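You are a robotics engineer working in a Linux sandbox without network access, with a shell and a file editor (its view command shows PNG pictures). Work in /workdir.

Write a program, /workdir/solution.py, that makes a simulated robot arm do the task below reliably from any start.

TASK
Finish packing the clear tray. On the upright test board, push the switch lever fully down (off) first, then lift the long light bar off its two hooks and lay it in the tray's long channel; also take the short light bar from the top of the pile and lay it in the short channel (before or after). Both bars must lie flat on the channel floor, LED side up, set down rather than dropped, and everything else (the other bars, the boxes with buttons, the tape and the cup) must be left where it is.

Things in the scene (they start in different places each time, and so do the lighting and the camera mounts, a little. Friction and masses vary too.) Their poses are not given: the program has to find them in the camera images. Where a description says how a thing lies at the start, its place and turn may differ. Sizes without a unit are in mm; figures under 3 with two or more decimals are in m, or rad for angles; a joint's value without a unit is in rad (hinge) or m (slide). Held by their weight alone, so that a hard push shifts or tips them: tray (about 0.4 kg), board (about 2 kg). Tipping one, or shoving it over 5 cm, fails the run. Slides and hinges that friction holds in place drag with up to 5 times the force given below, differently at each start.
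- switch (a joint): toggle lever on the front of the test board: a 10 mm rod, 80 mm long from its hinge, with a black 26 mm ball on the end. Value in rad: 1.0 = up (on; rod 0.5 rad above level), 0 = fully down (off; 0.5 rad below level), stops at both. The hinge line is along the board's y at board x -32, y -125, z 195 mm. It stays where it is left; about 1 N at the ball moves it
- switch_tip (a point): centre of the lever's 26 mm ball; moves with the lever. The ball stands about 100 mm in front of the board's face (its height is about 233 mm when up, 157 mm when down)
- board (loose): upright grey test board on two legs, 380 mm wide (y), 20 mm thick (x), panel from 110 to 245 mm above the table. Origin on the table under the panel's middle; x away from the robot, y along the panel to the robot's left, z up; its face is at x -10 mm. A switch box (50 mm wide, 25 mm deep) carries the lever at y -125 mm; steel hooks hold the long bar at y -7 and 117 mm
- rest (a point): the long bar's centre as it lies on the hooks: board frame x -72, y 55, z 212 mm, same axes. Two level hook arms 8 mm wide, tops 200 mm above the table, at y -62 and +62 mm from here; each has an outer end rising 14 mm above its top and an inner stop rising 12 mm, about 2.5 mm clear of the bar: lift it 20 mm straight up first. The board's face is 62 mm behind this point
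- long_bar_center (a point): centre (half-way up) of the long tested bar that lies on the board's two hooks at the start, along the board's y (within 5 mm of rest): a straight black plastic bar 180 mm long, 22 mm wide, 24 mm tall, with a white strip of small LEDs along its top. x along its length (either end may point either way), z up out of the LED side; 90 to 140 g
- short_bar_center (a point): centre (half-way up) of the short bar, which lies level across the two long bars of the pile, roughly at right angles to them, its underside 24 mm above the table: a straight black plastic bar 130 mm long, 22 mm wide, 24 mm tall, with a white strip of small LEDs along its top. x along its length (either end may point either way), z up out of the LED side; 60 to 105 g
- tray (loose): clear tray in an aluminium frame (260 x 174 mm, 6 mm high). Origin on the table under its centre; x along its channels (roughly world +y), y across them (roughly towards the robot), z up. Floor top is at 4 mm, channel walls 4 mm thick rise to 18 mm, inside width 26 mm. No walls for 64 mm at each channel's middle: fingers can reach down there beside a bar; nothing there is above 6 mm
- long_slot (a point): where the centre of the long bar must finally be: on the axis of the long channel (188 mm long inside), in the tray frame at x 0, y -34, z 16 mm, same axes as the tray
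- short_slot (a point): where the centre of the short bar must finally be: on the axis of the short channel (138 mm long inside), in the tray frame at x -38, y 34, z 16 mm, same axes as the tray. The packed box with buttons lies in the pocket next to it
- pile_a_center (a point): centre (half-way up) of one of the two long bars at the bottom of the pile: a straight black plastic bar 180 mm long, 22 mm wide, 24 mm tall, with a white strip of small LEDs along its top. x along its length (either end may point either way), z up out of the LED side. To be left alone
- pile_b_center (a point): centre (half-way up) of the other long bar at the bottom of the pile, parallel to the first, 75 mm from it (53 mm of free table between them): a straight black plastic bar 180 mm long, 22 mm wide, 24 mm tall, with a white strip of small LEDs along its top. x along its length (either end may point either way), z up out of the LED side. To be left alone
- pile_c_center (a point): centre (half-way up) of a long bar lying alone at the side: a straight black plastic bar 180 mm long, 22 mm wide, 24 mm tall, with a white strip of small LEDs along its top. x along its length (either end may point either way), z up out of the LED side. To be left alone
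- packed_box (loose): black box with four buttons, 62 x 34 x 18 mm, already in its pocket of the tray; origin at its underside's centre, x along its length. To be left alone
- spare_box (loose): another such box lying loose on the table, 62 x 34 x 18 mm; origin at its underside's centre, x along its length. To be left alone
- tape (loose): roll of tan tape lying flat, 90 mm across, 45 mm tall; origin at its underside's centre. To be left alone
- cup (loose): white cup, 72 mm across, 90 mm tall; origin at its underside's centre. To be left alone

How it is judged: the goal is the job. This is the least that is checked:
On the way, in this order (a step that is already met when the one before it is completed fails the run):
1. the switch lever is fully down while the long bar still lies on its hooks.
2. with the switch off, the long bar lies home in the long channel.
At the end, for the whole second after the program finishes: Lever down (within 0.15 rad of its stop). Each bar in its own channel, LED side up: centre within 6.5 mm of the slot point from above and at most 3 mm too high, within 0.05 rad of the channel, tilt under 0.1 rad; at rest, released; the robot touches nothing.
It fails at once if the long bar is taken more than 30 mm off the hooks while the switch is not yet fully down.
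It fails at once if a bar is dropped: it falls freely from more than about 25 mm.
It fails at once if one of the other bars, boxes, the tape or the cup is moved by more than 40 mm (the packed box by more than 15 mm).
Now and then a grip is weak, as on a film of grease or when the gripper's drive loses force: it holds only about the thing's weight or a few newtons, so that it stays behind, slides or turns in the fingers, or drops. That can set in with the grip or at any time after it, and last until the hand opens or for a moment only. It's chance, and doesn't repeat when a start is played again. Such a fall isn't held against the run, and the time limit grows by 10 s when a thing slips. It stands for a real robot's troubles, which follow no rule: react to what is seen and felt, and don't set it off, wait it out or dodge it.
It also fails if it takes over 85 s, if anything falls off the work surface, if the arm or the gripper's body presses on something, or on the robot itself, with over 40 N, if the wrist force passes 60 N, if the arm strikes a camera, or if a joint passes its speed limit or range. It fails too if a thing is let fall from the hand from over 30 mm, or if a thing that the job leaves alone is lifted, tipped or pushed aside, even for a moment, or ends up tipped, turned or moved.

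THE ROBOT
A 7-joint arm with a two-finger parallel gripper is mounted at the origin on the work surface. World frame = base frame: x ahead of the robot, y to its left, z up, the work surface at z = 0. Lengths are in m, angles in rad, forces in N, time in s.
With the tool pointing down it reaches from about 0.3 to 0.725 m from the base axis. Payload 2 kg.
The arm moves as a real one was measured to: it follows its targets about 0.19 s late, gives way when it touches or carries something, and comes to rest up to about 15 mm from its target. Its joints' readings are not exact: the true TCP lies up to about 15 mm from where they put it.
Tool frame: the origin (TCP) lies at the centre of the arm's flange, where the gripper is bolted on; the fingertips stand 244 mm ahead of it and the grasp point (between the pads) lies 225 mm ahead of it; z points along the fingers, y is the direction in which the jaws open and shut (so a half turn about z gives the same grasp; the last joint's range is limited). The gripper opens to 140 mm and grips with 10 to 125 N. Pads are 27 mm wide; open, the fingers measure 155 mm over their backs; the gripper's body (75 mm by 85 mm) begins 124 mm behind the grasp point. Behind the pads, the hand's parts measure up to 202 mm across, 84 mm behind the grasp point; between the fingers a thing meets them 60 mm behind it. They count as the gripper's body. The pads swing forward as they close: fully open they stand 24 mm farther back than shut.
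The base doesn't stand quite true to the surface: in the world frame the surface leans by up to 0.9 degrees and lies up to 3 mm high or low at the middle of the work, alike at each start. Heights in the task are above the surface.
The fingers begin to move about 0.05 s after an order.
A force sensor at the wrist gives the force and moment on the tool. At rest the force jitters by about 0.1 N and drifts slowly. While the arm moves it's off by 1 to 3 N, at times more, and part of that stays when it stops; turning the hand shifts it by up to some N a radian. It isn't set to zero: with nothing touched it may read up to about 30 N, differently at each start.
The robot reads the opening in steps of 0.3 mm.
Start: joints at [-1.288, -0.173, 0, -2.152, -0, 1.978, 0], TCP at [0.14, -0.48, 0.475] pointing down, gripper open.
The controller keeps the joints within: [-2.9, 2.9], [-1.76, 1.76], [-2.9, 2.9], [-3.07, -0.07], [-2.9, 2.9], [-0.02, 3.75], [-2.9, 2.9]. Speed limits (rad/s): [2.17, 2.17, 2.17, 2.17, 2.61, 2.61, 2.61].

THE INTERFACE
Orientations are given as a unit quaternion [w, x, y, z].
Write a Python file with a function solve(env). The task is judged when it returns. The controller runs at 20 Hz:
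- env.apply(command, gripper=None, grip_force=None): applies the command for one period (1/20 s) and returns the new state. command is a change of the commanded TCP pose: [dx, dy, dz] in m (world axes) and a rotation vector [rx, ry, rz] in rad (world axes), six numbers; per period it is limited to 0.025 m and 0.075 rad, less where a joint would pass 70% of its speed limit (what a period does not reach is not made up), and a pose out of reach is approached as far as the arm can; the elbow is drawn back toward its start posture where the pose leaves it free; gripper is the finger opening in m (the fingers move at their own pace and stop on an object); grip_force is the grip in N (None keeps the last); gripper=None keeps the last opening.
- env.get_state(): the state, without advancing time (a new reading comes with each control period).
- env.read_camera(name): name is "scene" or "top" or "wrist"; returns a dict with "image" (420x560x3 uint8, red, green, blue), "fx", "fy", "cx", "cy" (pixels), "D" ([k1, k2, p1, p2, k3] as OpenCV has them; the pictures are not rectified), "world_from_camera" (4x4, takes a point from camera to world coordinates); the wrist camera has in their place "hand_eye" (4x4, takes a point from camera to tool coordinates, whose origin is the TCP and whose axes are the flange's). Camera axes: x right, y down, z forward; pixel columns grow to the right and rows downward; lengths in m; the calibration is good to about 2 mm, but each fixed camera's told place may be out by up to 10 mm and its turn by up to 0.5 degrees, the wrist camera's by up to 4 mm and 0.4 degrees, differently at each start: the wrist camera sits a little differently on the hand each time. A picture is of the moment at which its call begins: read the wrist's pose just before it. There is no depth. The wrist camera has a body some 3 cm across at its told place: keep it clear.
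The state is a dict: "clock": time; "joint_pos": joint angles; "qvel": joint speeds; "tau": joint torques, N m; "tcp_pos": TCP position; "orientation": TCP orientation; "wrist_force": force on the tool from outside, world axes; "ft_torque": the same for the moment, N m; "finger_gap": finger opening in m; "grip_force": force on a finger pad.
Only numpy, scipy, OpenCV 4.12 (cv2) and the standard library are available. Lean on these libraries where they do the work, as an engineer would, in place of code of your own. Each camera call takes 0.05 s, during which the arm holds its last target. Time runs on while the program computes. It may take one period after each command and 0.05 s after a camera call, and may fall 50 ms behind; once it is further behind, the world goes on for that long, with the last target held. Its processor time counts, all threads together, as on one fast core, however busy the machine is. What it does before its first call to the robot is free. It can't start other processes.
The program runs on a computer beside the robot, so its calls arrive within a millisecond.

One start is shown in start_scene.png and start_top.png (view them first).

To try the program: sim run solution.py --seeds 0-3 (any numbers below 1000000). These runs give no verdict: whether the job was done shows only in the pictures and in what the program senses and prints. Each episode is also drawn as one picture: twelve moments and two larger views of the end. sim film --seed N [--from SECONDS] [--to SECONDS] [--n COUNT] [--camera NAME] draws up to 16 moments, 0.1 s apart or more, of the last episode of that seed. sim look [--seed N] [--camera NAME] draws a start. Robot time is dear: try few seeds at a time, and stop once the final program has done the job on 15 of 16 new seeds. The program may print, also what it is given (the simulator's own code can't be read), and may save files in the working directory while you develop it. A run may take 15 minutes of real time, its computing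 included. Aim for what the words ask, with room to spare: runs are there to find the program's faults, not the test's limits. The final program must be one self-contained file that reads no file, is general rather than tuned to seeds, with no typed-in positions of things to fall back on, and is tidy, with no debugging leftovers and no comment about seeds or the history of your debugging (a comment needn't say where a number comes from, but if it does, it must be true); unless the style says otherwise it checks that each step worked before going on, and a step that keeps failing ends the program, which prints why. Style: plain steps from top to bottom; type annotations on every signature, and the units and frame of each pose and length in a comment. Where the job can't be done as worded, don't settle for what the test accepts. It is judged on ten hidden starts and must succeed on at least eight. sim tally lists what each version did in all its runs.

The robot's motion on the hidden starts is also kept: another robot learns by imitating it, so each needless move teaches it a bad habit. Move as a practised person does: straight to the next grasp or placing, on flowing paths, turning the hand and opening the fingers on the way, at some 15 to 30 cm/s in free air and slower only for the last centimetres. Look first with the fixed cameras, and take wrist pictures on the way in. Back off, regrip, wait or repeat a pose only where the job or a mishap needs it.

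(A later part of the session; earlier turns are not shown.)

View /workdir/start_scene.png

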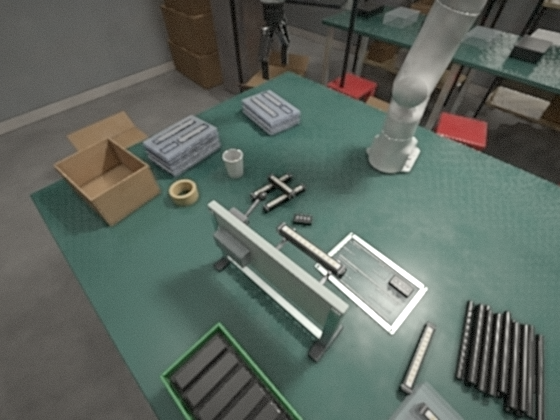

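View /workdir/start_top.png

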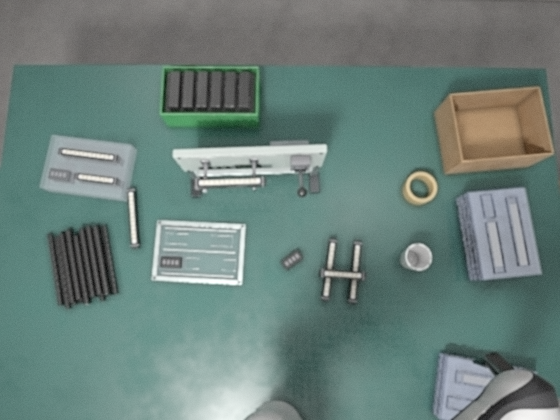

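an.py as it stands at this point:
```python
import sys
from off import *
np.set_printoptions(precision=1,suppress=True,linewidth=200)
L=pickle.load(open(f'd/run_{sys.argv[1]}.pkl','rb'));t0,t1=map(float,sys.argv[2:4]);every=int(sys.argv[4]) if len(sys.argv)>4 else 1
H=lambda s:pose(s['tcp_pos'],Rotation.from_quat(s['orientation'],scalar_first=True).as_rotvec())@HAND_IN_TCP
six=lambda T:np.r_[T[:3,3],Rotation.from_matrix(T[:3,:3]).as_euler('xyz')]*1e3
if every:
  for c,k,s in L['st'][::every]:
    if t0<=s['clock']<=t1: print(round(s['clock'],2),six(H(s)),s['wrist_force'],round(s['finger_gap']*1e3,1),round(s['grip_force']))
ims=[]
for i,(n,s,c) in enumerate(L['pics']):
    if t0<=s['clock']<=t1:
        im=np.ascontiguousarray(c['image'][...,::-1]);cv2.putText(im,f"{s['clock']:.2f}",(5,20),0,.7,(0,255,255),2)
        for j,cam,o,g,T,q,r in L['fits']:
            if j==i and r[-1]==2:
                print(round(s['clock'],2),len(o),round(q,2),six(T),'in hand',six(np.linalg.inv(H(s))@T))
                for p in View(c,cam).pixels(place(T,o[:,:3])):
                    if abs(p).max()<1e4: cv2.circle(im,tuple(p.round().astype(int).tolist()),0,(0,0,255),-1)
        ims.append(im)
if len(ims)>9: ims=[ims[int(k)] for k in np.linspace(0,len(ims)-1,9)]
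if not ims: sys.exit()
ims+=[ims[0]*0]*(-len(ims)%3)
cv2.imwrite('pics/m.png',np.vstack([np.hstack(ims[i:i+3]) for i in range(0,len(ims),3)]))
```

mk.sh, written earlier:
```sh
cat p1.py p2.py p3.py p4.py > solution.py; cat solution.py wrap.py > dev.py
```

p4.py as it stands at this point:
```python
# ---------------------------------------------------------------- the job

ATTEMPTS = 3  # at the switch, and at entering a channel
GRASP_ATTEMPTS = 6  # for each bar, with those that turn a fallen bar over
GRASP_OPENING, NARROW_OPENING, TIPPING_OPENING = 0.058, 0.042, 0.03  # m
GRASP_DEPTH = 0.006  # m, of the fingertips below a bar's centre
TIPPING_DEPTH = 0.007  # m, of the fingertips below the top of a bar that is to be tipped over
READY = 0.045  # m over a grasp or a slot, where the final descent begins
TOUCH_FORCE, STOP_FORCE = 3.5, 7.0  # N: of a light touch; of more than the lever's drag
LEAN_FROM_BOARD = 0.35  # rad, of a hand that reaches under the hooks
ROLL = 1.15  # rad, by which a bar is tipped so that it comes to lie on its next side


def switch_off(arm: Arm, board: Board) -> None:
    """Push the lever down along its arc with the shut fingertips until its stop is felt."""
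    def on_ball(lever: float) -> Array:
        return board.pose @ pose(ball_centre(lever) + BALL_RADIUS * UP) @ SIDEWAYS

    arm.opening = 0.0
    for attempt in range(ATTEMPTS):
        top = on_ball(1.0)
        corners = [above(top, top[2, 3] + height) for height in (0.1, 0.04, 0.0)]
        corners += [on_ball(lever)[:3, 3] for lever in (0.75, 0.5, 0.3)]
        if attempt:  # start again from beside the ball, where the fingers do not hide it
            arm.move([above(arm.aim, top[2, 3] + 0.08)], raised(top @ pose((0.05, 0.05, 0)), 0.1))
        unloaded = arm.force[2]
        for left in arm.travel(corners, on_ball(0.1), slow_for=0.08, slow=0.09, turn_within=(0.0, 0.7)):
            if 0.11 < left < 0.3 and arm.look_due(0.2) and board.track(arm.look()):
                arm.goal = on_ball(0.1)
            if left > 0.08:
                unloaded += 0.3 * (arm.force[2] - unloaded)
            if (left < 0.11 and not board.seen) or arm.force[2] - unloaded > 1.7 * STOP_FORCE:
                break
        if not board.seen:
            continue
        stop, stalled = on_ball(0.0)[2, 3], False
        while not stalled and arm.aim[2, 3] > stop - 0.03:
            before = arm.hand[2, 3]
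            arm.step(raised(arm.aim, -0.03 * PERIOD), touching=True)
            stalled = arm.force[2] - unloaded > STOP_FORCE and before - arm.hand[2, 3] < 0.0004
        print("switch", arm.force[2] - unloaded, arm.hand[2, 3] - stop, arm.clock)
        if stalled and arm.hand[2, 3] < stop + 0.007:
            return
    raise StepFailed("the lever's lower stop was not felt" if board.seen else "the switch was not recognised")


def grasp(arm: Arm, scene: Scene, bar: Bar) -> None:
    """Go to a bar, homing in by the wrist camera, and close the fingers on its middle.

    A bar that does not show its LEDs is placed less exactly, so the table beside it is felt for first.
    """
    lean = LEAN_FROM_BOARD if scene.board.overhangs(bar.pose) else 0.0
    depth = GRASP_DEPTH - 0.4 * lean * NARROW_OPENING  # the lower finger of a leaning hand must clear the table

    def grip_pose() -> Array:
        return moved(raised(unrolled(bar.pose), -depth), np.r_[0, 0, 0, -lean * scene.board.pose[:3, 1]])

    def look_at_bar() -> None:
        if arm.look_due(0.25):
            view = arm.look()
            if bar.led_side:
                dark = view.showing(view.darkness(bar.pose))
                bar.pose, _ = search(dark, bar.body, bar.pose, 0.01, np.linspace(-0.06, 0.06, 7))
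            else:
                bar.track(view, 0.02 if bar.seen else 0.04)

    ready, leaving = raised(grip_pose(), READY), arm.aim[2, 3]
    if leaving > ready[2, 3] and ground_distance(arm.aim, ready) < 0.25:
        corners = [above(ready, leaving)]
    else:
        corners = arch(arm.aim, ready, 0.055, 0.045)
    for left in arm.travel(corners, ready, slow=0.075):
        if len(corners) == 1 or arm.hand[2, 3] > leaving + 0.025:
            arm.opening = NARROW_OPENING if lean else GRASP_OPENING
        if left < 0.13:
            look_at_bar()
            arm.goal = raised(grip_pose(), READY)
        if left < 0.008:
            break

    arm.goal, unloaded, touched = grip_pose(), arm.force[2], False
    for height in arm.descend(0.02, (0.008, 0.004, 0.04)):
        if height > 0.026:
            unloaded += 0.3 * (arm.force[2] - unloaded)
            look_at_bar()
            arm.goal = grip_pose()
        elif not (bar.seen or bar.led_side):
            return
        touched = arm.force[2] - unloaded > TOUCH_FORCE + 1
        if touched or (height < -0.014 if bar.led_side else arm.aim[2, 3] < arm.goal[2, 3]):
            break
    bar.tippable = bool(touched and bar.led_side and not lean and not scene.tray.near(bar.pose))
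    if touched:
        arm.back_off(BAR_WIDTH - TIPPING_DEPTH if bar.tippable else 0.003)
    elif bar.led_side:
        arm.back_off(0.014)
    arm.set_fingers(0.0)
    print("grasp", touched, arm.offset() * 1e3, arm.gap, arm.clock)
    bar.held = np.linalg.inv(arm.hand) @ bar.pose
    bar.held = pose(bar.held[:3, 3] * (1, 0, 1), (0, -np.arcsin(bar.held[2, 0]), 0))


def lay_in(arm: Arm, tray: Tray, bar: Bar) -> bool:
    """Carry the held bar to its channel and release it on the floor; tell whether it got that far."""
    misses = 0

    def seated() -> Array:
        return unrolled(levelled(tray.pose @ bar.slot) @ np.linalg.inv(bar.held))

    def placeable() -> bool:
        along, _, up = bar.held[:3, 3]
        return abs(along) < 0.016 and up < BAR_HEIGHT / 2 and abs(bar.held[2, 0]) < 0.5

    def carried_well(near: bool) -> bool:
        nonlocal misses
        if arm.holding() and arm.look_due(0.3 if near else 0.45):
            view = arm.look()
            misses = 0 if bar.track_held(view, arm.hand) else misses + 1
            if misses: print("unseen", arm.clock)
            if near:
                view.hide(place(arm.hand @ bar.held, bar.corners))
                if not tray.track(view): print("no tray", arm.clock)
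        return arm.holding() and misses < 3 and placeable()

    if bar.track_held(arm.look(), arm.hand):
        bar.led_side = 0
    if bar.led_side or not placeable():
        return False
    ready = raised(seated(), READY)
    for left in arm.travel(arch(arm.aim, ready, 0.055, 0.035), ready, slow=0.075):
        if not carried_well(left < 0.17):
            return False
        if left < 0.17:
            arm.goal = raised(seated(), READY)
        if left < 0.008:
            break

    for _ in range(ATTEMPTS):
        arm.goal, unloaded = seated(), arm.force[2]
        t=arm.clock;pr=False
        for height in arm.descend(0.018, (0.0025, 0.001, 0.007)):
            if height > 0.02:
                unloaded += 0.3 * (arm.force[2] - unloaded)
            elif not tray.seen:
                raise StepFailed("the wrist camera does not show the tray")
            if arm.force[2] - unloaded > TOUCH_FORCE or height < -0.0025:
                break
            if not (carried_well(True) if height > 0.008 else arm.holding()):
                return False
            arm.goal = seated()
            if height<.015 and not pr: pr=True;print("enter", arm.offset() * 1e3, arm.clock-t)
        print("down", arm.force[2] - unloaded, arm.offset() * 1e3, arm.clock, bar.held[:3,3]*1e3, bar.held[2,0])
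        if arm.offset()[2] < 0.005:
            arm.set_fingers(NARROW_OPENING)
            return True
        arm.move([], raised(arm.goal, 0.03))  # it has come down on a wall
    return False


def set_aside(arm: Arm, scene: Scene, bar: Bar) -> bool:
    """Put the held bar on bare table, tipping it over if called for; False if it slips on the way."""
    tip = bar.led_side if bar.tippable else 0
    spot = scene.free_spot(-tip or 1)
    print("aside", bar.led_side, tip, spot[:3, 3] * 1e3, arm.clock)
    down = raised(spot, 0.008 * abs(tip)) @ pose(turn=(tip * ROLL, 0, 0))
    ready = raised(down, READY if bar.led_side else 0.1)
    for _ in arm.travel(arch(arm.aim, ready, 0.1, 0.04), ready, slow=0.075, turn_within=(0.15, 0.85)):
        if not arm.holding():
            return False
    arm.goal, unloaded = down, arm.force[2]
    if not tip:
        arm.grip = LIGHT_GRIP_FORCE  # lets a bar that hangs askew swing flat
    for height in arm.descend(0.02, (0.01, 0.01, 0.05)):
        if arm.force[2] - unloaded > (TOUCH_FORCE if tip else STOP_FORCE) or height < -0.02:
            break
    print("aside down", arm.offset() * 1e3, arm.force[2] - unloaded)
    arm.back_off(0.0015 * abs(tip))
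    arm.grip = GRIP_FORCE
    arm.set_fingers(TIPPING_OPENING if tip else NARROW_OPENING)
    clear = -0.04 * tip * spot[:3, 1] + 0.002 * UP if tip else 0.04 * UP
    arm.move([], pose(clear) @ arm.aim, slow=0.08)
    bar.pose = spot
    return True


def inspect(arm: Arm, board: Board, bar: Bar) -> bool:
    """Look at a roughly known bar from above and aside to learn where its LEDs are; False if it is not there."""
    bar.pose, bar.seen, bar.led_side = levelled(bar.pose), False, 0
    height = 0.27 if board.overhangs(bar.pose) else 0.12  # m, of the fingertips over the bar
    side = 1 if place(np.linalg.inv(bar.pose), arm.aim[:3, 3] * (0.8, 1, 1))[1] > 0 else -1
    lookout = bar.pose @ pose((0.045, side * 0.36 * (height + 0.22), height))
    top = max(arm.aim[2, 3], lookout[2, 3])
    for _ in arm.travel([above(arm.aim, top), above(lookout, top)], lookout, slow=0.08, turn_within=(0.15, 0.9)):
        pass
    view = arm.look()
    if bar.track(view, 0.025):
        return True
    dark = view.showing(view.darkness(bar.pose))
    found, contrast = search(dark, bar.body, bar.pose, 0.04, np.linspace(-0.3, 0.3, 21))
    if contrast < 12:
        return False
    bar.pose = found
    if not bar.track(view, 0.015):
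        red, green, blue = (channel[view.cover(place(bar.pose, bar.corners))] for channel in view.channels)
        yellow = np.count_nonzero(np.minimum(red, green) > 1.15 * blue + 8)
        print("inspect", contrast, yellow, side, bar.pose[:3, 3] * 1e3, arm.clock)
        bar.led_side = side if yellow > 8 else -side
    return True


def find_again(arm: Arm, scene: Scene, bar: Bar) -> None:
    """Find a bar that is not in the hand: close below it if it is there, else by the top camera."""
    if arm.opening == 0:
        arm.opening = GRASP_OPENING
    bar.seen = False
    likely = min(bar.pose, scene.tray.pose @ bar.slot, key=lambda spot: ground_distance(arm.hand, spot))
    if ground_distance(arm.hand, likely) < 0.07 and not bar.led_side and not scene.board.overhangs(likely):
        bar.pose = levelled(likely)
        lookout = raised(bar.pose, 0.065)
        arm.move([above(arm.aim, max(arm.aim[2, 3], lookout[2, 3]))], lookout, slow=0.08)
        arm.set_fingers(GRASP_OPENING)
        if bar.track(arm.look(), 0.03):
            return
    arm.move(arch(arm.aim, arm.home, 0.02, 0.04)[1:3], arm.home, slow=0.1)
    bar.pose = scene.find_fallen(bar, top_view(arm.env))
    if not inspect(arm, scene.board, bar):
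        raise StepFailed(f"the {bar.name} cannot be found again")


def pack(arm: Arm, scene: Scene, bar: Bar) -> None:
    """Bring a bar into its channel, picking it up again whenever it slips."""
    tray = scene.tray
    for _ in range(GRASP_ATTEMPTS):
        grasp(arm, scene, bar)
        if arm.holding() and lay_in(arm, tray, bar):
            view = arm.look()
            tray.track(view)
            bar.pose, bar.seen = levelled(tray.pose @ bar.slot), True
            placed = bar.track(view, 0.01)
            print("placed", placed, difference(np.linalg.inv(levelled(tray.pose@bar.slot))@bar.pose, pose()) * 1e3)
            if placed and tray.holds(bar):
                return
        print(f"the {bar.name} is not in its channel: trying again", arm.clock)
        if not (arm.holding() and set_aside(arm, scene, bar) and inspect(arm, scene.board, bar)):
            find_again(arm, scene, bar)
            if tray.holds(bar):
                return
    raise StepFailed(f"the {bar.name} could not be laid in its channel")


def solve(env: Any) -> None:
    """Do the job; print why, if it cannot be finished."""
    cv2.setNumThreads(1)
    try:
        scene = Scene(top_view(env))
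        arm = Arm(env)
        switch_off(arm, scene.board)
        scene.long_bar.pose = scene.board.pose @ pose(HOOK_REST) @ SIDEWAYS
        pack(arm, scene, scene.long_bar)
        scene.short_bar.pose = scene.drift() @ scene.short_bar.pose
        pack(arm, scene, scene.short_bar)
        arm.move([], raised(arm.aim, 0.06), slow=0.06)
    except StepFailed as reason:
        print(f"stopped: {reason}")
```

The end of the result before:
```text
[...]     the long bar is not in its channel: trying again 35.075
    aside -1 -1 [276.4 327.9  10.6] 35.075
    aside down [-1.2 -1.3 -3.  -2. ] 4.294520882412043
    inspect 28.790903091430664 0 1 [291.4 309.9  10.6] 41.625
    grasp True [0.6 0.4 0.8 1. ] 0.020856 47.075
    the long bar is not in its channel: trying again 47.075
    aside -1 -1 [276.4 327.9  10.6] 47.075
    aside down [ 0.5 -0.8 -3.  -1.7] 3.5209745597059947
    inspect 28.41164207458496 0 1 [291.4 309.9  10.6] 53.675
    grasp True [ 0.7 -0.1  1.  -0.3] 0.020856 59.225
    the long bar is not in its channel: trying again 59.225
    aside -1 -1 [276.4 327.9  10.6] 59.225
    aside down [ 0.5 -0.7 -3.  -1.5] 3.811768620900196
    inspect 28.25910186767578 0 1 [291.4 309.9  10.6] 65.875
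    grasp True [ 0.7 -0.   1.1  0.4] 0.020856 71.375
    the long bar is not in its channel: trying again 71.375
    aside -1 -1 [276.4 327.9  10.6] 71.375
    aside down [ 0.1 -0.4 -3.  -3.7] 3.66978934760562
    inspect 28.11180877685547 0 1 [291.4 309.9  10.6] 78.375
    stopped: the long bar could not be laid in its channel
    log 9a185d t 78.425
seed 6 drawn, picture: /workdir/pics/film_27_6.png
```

```bash
cd /workdir; python3 an.py 9a185d 38 40.8 2 | cut -c1-130;  sim film --seed 6 --from 38.6 --to 41.2 --n 16 --camera wrist
```

View /workdir/pics/part_3_6.png

```text
38.02 [  278.9   328.5    36.8 -1154.8    -0.6   903.1] [-8.9 15.9  0.6] 20.9 52
38.12 [  278.3   328.4    33.6 -1151.4    -1.2   902. ] [-8.9 16.2  0.5] 20.9 52
38.23 [  277.2   328.2    30.1 -1149.1    -1.1   902. ] [-8.9 16.2  0.4] 20.9 52
38.33 [  276.5   327.4    26.2 -1148.9    -0.4   902.4] [-8.6 15.5  0.7] 20.9 52
38.42 [  276.1   326.3    22.1 -1149.8     0.6   902.2] [-8.8 15.1  0.6] 20.9 52
38.52 [  276.3   325.6    18.6 -1151.3     1.3   901. ] [-9.4 15.7  0.1] 20.9 52
38.62 [  276.6   326.     16.3 -1151.8     0.1   899.3] [-9.2 15.7  0.7] 20.9 52
38.73 [  276.5   326.2    15.8 -1153.7    -2.2   896.6] [-8.6 14.9  1.7] 20.9 53
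38.83 [  276.5   326.3    15.7 -1154.9    -4.5   895.6] [-9.3 14.6  1.7] 20.9 53
38.92 [  276.5   326.5    15.8 -1155.     -7.2   894.6] [-8.8 14.7  1.5] 20.9 53
39.02 [  277.2   326.2    17.2 -1158.8   -10.1   893.4] [-13.1  17.8  12.2] 28.8 7
39.12 [  277.6   326.6    18.4 -1160.3   -12.9   892.5] [-9.4 15.2  2.4] 30.0 0
39.23 [  277.5   327.3    18.4 -1159.4   -14.    893.3] [-8.8 14.8  2.3] 30.0 1
39.33 [  277.2   327.7    18.4 -1158.7   -10.1   895.7] [-7.9 15.2  2.1] 30.0 1
39.42 [  275.    329.1    18.4 -1156.6    -7.8   897.3] [-8.  14.5  2.4] 30.0 1
39.52 [  269.5   333.5    18.  -1150.2    -8.3   899.6] [-5.8 12.9  5.3] 30.0 2
39.62 [  261.9   340.2    18.1 -1144.3    -8.7   902.3] [-6.6 13.   4.5] 30.0 1
39.73 [  252.7   348.     18.1 -1140.8    -7.4   905.2] [-7.6 14.4  2.1] 30.0 1
39.83 [  245.6   353.8    18.3 -1141.9    -6.1   907.4] [-8.4 15.1  3.8] 30.0 1
39.92 [  241.8   357.1    18.6 -1142.9    -4.6   906.7] [-8.3 15.9  1.2] 30.0 0
40.02 [  239.5   359.9    20.8 -1140.5    -2.7   904.4] [-8.7 15.3  1. ] 30.0 0
40.12 [  238.5   363.2    26.8 -1137.3    -1.5   901.5] [-8.  15.9  1.4] 30.0 0
40.23 [  236.2   368.7    35.8 -1115.8    -1.6   898.2] [-9.6 15.5  1. ] 30.0 0
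40.33 [  232.8   374.5    50.3 -1076.7    -0.4   892.4] [-10.4  15.2   0.5] 30.0 0
40.42 [  228.8   381.3    63.1 -1001.7     0.6   892.8] [-10.8  16.    2.4] 30.0 0
40.52 [ 226.6  386.5   72.1 -896.6    1.   896. ] [-9.3 16.9  1.8] 30.0 0
40.62 [ 227.8  386.5   81.5 -790.3    2.3  893.2] [-8.4 17.5  2.5] 30.0 0
40.73 [ 228.9  384.5   90.1 -689.4    4.3  889.3] [-9.9 15.2  2. ] 30.0 0
picture: /workdir/pics/part_3_6.png
```

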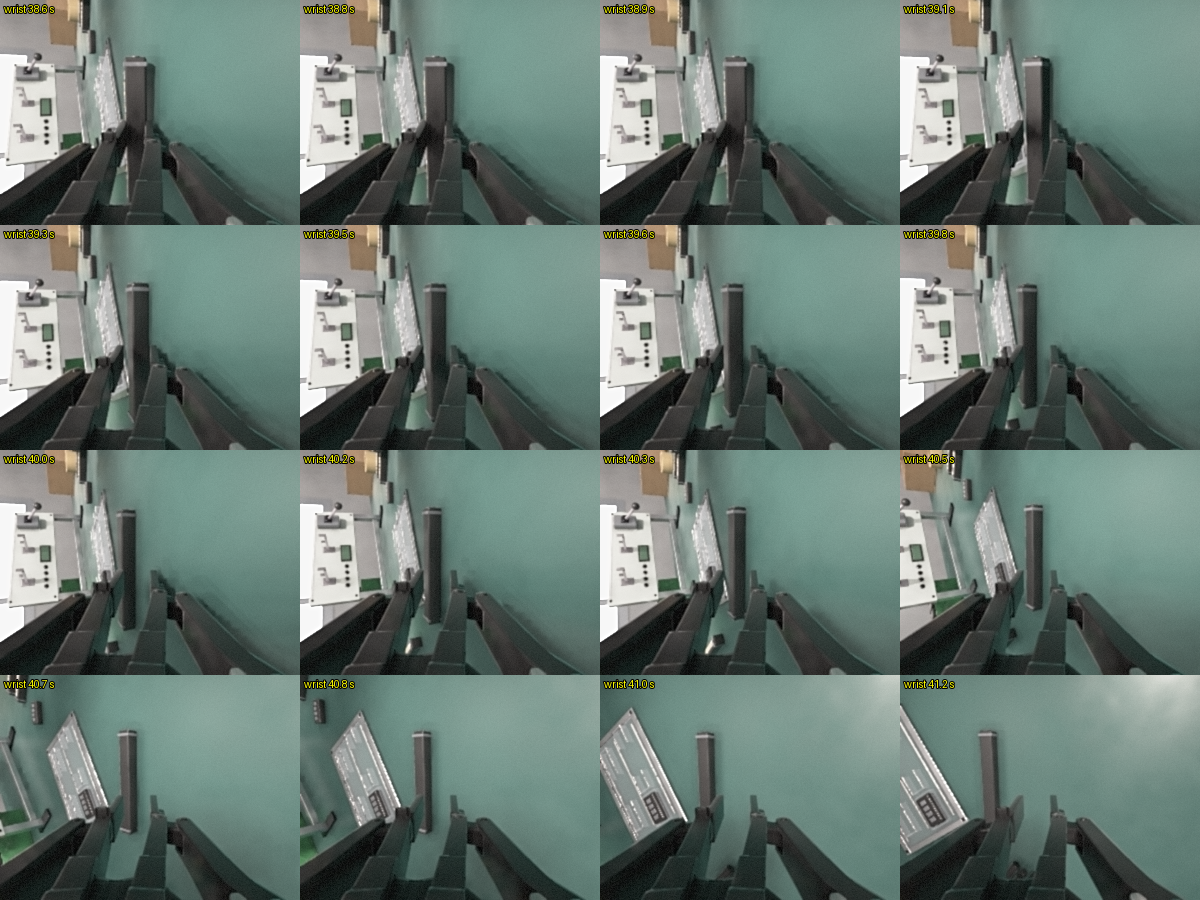

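```bash
cd /workdir; sim film --seed 6 --from 38.8 --to 39.3 --n 6 --camera wrist;  python3 -c "
import cv2,numpy as np
im=cv2.imread('pics/part_4_6.png');print(im.shape)
n=4 if im.shape[0]<500 else 3;w=im.shape[1]//n;h=w*3//4
T=[im[r*h:(r+1)*h,c*w:(c+1)*w] for r in range(2) for c in range(n)][:6]
cv2.imwrite('pics/z.png',np.hstack([cv2.resize(cv2.convertScaleAbs(t[h//6:h*3//4,int(w*.36):int(w*.58)],alpha=1.6),(270,540),interpolation=cv2.INTER_CUBIC) for t in T]))"; python3 an.py 9a185d 38.85 39.25 1 | cut -c1-130; python3 an.py 9a185d 33.8 35.2 2 | cut -c1-130 | head -16
```

View /workdir/pics/z.png

```text
picture: /workdir/pics/part_4_6.png
(600, 1200, 3)
38.88 [  276.5   326.3    15.8 -1155.2    -5.8   895.2] [-9.  14.9  1.3] 20.9 53
38.92 [  276.5   326.5    15.8 -1155.     -7.2   894.6] [-8.8 14.7  1.5] 20.9 53
38.98 [  276.5   326.7    15.7 -1154.6    -8.7   894.2] [-9.1 14.8  1.5] 20.9 53
39.02 [  277.2   326.2    17.2 -1158.8   -10.1   893.4] [-13.1  17.8  12.2] 28.8 7
39.08 [  277.5   326.3    18.4 -1160.5   -11.9   892.3] [-9.3 15.6  2.9] 30.0 0
39.12 [  277.6   326.6    18.4 -1160.3   -12.9   892.5] [-9.4 15.2  2.4] 30.0 0
39.17 [  277.5   327.     18.4 -1159.8   -13.8   892.9] [-9.2 14.9  2.2] 30.0 0
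39.23 [  277.5   327.3    18.4 -1159.4   -14.    893.3] [-8.8 14.8  2.3] 30.0 1
33.88 [279.5 322.4   8.9  -1.4  -2.5 893.7] [-9.8 16.3  2.8] 58.1 0
33.98 [279.2 321.9   8.8  -1.3  -0.4 893.4] [-9.9 16.6  2.7] 58.1 0
34.08 [279.4 321.8   9.   -1.2   0.1 892.8] [-9.9 16.6  2.5] 58.1 0
34.17 [279.8 322.    9.3  -0.9   0.1 891.6] [-9.7 16.3  2.1] 58.1 0
34.27 [279.9 322.1   9.7  -0.4   0.1 890.5] [-9.4 16.6  2.1] 58.1 0
34.38 [279.9 322.1  10.   -0.1   0.1 890.2] [-9.6 16.7  2.1] 58.1 0
34.48 [279.7 322.2  10.4  -0.    0.2 890.4] [-9.4 17.   2.2] 58.1 0
34.58 [279.5 322.3  10.7   0.1   0.3 890.6] [-9.5 16.8  2.3] 58.1 0
34.67 [279.5 322.3  11.1   0.1   0.2 890.5] [-9.6 16.9  2.2] 58.1 0
34.77 [279.7 322.1  11.5   0.1   0.1 890.1] [-10.   16.6   1.7] 58.1 0
34.88 [279.8 322.   11.8   0.1   0.1 889.7] [-10.2  17.1   1.7] 48.0 0
34.98 [279.6 322.2  12.2   0.4  -0.2 889.5] [-12.6  16.   13. ] 23.4 10
35.08 [279.9 322.6  14.1   0.6  -1.4 889.4] [-10.1  16.6   1.7] 20.9 52
35.08 196 0.1 [280.  320.8  10.8   0.6   7.1 898.8] in hand [-1.4 -1.2 -3.3  0.   8.5  9.4]
35.08 196 0.07 [277.7 321.3  -5.2   0.7  22.  911.9] in hand [ -2.4   0.8 -19.2   0.2  23.4  22.4]
35.08 196 0.27 [283.7 318.8  25.9   0.6  -3.1 891.7] in hand [-0.5 -5.4 11.9  0.  -1.7  2.2]
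```

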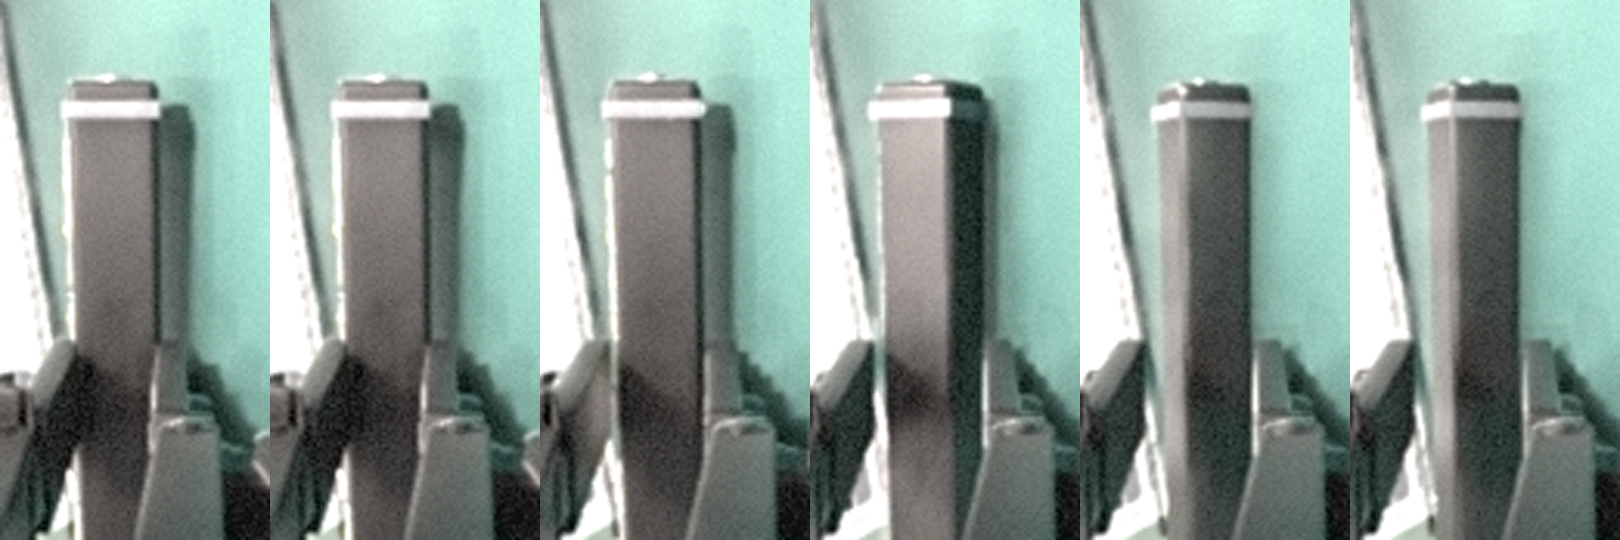

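```bash
cd /workdir; python3 - <<'E'
s=open('p4.py').read()
s=s.replace("TIPPING_DEPTH = 0.007  # m, of the fingertips below the top of a bar that is to be tipped over","TIPPING_RISE = 0.019  # m, from open fingertips on the table to a grip on just the top 5 mm or so of a bar")
s=s.replace("BAR_WIDTH - TIPPING_DEPTH if","TIPPING_RISE if").replace("ROLL = 1.15","ROLL = 1.18").replace("0.042, 0.03 ","0.042, 0.028 ")
s=s.replace('''    arm.back_off(0.0015 * abs(tip))
    arm.grip = GRIP_FORCE
    arm.set_fingers(TIPPING_OPENING if tip else NARROW_OPENING)
    clear = -0.04 * tip * spot[:3, 1] + 0.002 * UP if tip else 0.04 * UP
    arm.move([], pose(clear) @ arm.aim, slow=0.08)
''','''    arm.grip = GRIP_FORCE
    if tip:  # ease the fingers apart, and draw the lower one out from under the bar
        for arm.opening in np.linspace(arm.gap, TIPPING_OPENING, 10):
            arm.step(raised(arm.aim, 0.0005), touching=True)
        arm.move([], pose(-0.04 * tip * spot[:3, 1]) @ arm.aim, slow=0.05)
    else:
        arm.back_off(0.0)
        arm.set_fingers(NARROW_OPENING)
        arm.move([], raised(arm.aim, 0.04), slow=0.1)
''').replace("for arm.opening in np.linspace(arm.gap, TIPPING_OPENING, 10):\n","for opening in np.linspace(arm.gap, TIPPING_OPENING, 10):\n            arm.opening = opening\n")
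open('p4.py','w').write(s)
E
cat > roll.sh <<'E'
sh mk.sh; cp dev.py roll.py; cat >> roll.py <<X

def _solve(env):
    scene=Scene(top_view(env));arm=Arm(env);bar=scene.short_bar
    grasp(arm,scene,bar);set_aside(arm,scene,bar);print(inspect(arm,scene.board,bar),bar.seen)
    bar.led_side=$1;bar.seen=False
    for k in range($2):
        grasp(arm,scene,bar);set_aside(arm,scene,bar);print('ROLLED',inspect(arm,scene.board,bar),bar.seen,bar.led_side)
        if bar.seen: break
X
sim run roll.py --seeds $3 | grep -v -e '^1 run'
E
sh roll.sh 1 2 8
```

```text
seed 8: ran (43.43 s, 0.23 s of it while the program computed)
  peaks (forces smoothed over 0.04 s; joint_speed as a share of its limit): {'wrist_N': 12.9, 'joint_speed': 0.68}
  printed:
    grasp False [ 1.   0.8  0.4 -0.2] 0.019592 4.6833
    aside 0 0 [236.9 243.9  12. ] 4.6833
    aside down [ 1.2 -0.  -6.5 -0.2] 7.859824240061931
    True True
    grasp True [ 1.4 -0.3  0.8  1.4] 0.018643999999999997 18.9833
    aside 1 1 [296.2 -91.6  12. ] 18.9833
    aside down [-3.4 11.2 -8.9 13.5] 3.8258879504199577
    inspect 30.56254005432129 0 -1 [308.2 -97.6  12. ] 29.5333
    ROLLED True False 1
    grasp True [ 1.4  0.1  0.4 11.4] 0.021172 35.0333
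    aside 1 1 [296.2 -91.6  12. ] 35.0333
    aside down [-0.7 10.3 -3.8 14.7] 4.056568276427781
    inspect 22.033552169799805 0 -1 [308.2 -79.6  12. ] 42.0833
    ROLLED True False 1
    log 7b73e1 t 42.1333
seed 8 drawn, picture: /workdir/pics/film_28_8.png
```

```bash
cd /workdir; python3 an.py 7b73e1 21 28.2 4 | cut -c1-130;  sim film --seed 8 --from 26.4 --to 29.4 --n 16 --camera wrist; sim film --seed 8 --from 38.8 --to 41.8 --n 16 --camera wrist; python3 -c "
import cv2,numpy as np
cv2.imwrite('pics/z.png',np.vstack([cv2.imread(f'pics/part_{k}_8.png') for k in (5,6)]))"
```

View /workdir/pics/z.png

```text
21.08 [ 249.9   64.5  114.9  772.9 -149.2   61.2] [2.3 2.6 9.9] 18.6 51
21.28 [ 255.1   37.8  118.3  919.5 -118.4  -67.2] [ 3.6  0.  10.4] 18.6 51
21.48 [ 259.7    6.1  118.4 1042.3  -69.5 -174.6] [ 1.1 -0.1  8.7] 18.6 51
21.68 [ 266.2  -37.8  112.5 1110.1  -28.  -241.4] [1.6 2.3 9.5] 18.6 51
21.88 [ 271.9  -74.8   98.9 1127.4   -7.4 -257.4] [ 1.4 -0.4 10. ] 18.6 51
22.08 [ 276.9  -77.1   84.  1144.6   -3.8 -248.8] [ 2.6 -0.1  7.9] 18.6 51
22.28 [ 279.5  -69.2   68.6 1156.3   -2.8 -245.3] [2.2 0.8 8.3] 18.6 51
22.48 [ 281.3  -67.4   55.9 1155.7   -5.1 -251.2] [2.7 1.2 8. ] 18.6 51
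22.68 [ 281.   -67.5   49.1 1157.7   -7.1 -257.5] [1.8 1.3 8.4] 18.6 51
22.88 [ 283.1  -68.8   45.1 1158.4  -10.9 -262.8] [2.1 0.9 8.7] 18.6 51
23.08 [ 285.3  -69.3   42.7 1159.3  -16.  -267.2] [1.9 0.9 9. ] 18.6 51
23.28 [ 287.4  -70.    41.4 1160.6  -20.6 -273.3] [2.4 0.9 8.9] 18.6 51
23.48 [ 289.7  -70.7   40.9 1161.3  -18.1 -281.2] [2.4 0.8 8.8] 18.6 51
23.68 [ 290.2  -71.3   40.4 1160.6  -14.9 -281. ] [1.9 0.9 8.7] 18.6 51
23.88 [ 290.9  -72.    40.2 1159.8  -11.7 -280.9] [2.1 0.8 8.7] 18.6 51
24.08 [ 291.4  -72.6   40.1 1159.2   -8.5 -280.7] [1.8 0.5 8.8] 18.6 51
24.28 [ 292.   -73.3   40.1 1158.6   -6.7 -280.6] [2.3 0.9 8.9] 18.6 51
24.48 [ 292.6  -73.9   40.2 1158.3   -6.5 -280.6] [2.2 0.8 9. ] 18.6 51
24.68 [ 293.2  -74.6   40.3 1157.8   -6.7 -280.8] [2.4 0.7 8.4] 18.6 51
24.88 [ 293.8  -75.2   40.3 1157.2   -6.8 -280.8] [2.4 1.  9.2] 18.6 51
25.08 [ 294.4  -76.2   37.9 1154.4   -7.2 -281.3] [2.8 1.2 8.7] 18.6 51
25.28 [ 294.8  -76.6   31.6 1153.8   -3.9 -282.2] [3.1 1.1 9.5] 18.6 51
25.48 [ 295.4  -77.2   23.6 1154.2    0.9 -283.9] [2.3 2.1 8.3] 18.6 51
25.68 [ 296.   -77.8   17.9 1156.3    3.4 -285.3] [2.7 0.5 9. ] 18.6 51
25.88 [ 296.3  -78.9   14.9 1156.9    0.4 -285.6] [2.2 0.7 8.6] 18.6 51
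26.08 [ 296.2  -79.6   12.9 1157.2   -2.8 -285.6] [2.1 1.1 9.1] 18.6 51
26.28 [ 296.2  -79.8   11.3 1160.6   -4.5 -286.2] [ 2.1  0.4 10.8] 18.6 51
26.48 [ 296.2  -80.    10.9 1165.4   -5.9 -286.5] [ 2.1  1.1 13.1] 18.6 51
26.68 [ 296.3  -79.9   10.4 1167.6   -7.6 -285.3] [ 1.6  0.3 13.6] 22.8 2
26.88 [ 296.4  -79.3   12.  1171.9  -11.4 -282.4] [ 0.9  1.9 16.1] 26.9 3
27.08 [ 296.3  -79.    12.8 1173.8  -13.4 -281. ] [ 2.8  3.  12.1] 27.8 1
27.28 [ 294.   -85.    12.5 1166.2  -15.6 -275.9] [ 3.8  5.8 13.1] 27.8 2
27.48 [ 289.  -104.4   12.4 1157.2  -14.7 -277.3] [ 3.5  4.9 14.2] 27.8 2
27.68 [ 285.5 -115.4   12.3 1168.4  -13.1 -287. ] [ 4.   4.5 14.5] 27.8 2
27.88 [ 283.2 -120.2   12.7 1162.2   -6.6 -279.4] [ 1.8  2.6 10.3] 28.1 0
28.08 [ 281.6 -138.3   23.9 1118.4   -2.2 -279.5] [ 0.9 -0.6  7.7] 28.1 0
picture: /workdir/pics/part_5_8.png
picture: /workdir/pics/part_6_8.png
```

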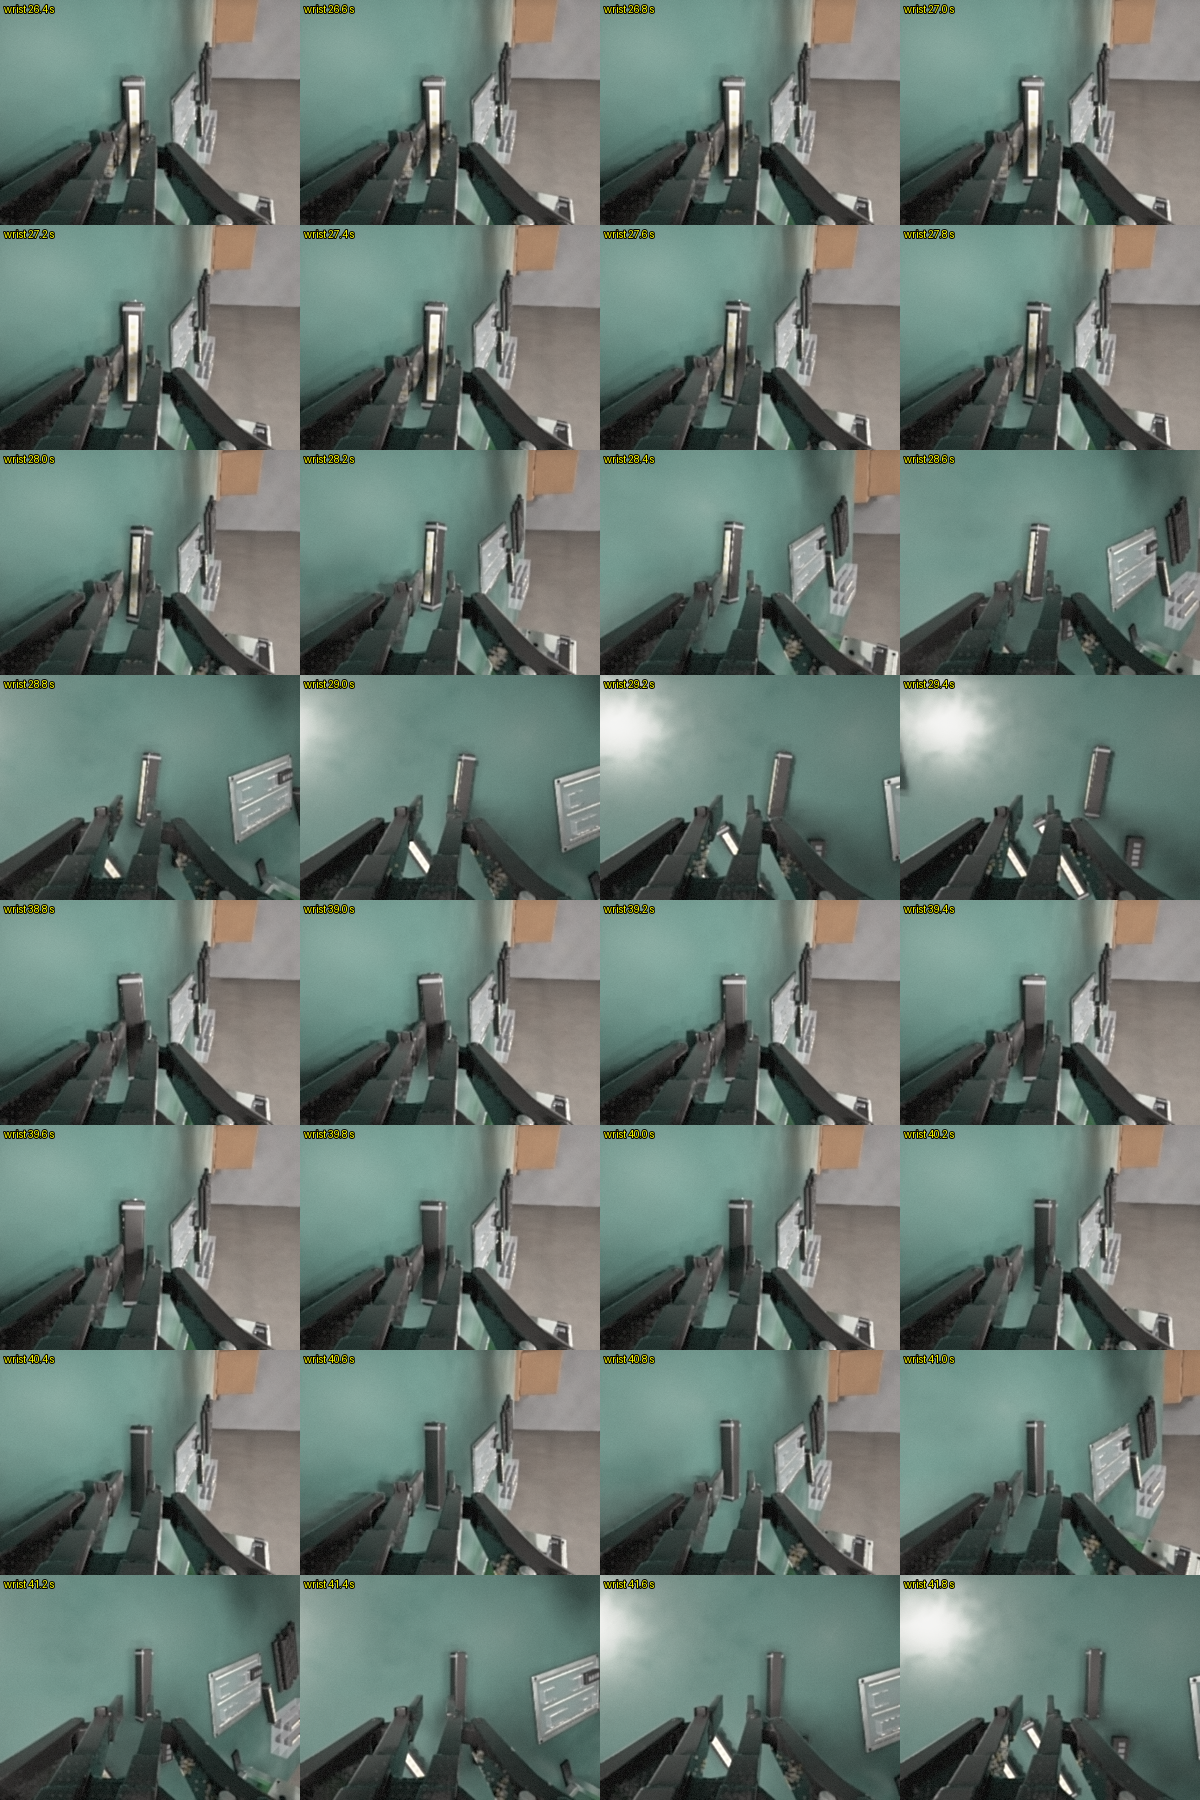

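```bash
cd /workdir; python3 - <<'E'
import pickle,cv2,numpy as np
L=pickle.load(open('d/run_7b73e1.pkl','rb'))
im=[c['image'] for n,s,c in L['pics'] if 29.4<s['clock']<29.6][0];c=im[110:280,330:440]
y=np.minimum(c[...,0],c[...,1]).astype(int)-c[...,2];print(np.sort(y.ravel())[::-1][:60])
cv2.imwrite('pics/z.png',np.hstack([cv2.resize(x,None,fx=5,fy=5,interpolation=cv2.INTER_NEAREST) for x in(c[...,::-1],np.dstack([(y*8).clip(0,255).astype(np.uint8)]*3))]))
E
```

View /workdir/pics/z.png

```text
[26 26 25 25 25 25 25 25 25 24 24 24 24 24 24 24 24 24 24 24 24 23 23 23
 23 23 23 23 23 23 23 23 23 23 23 22 22 22 22 22 22 22 22 22 22 22 22 22
 22 21 21 21 21 21 21 21 21 21 21 21]
```

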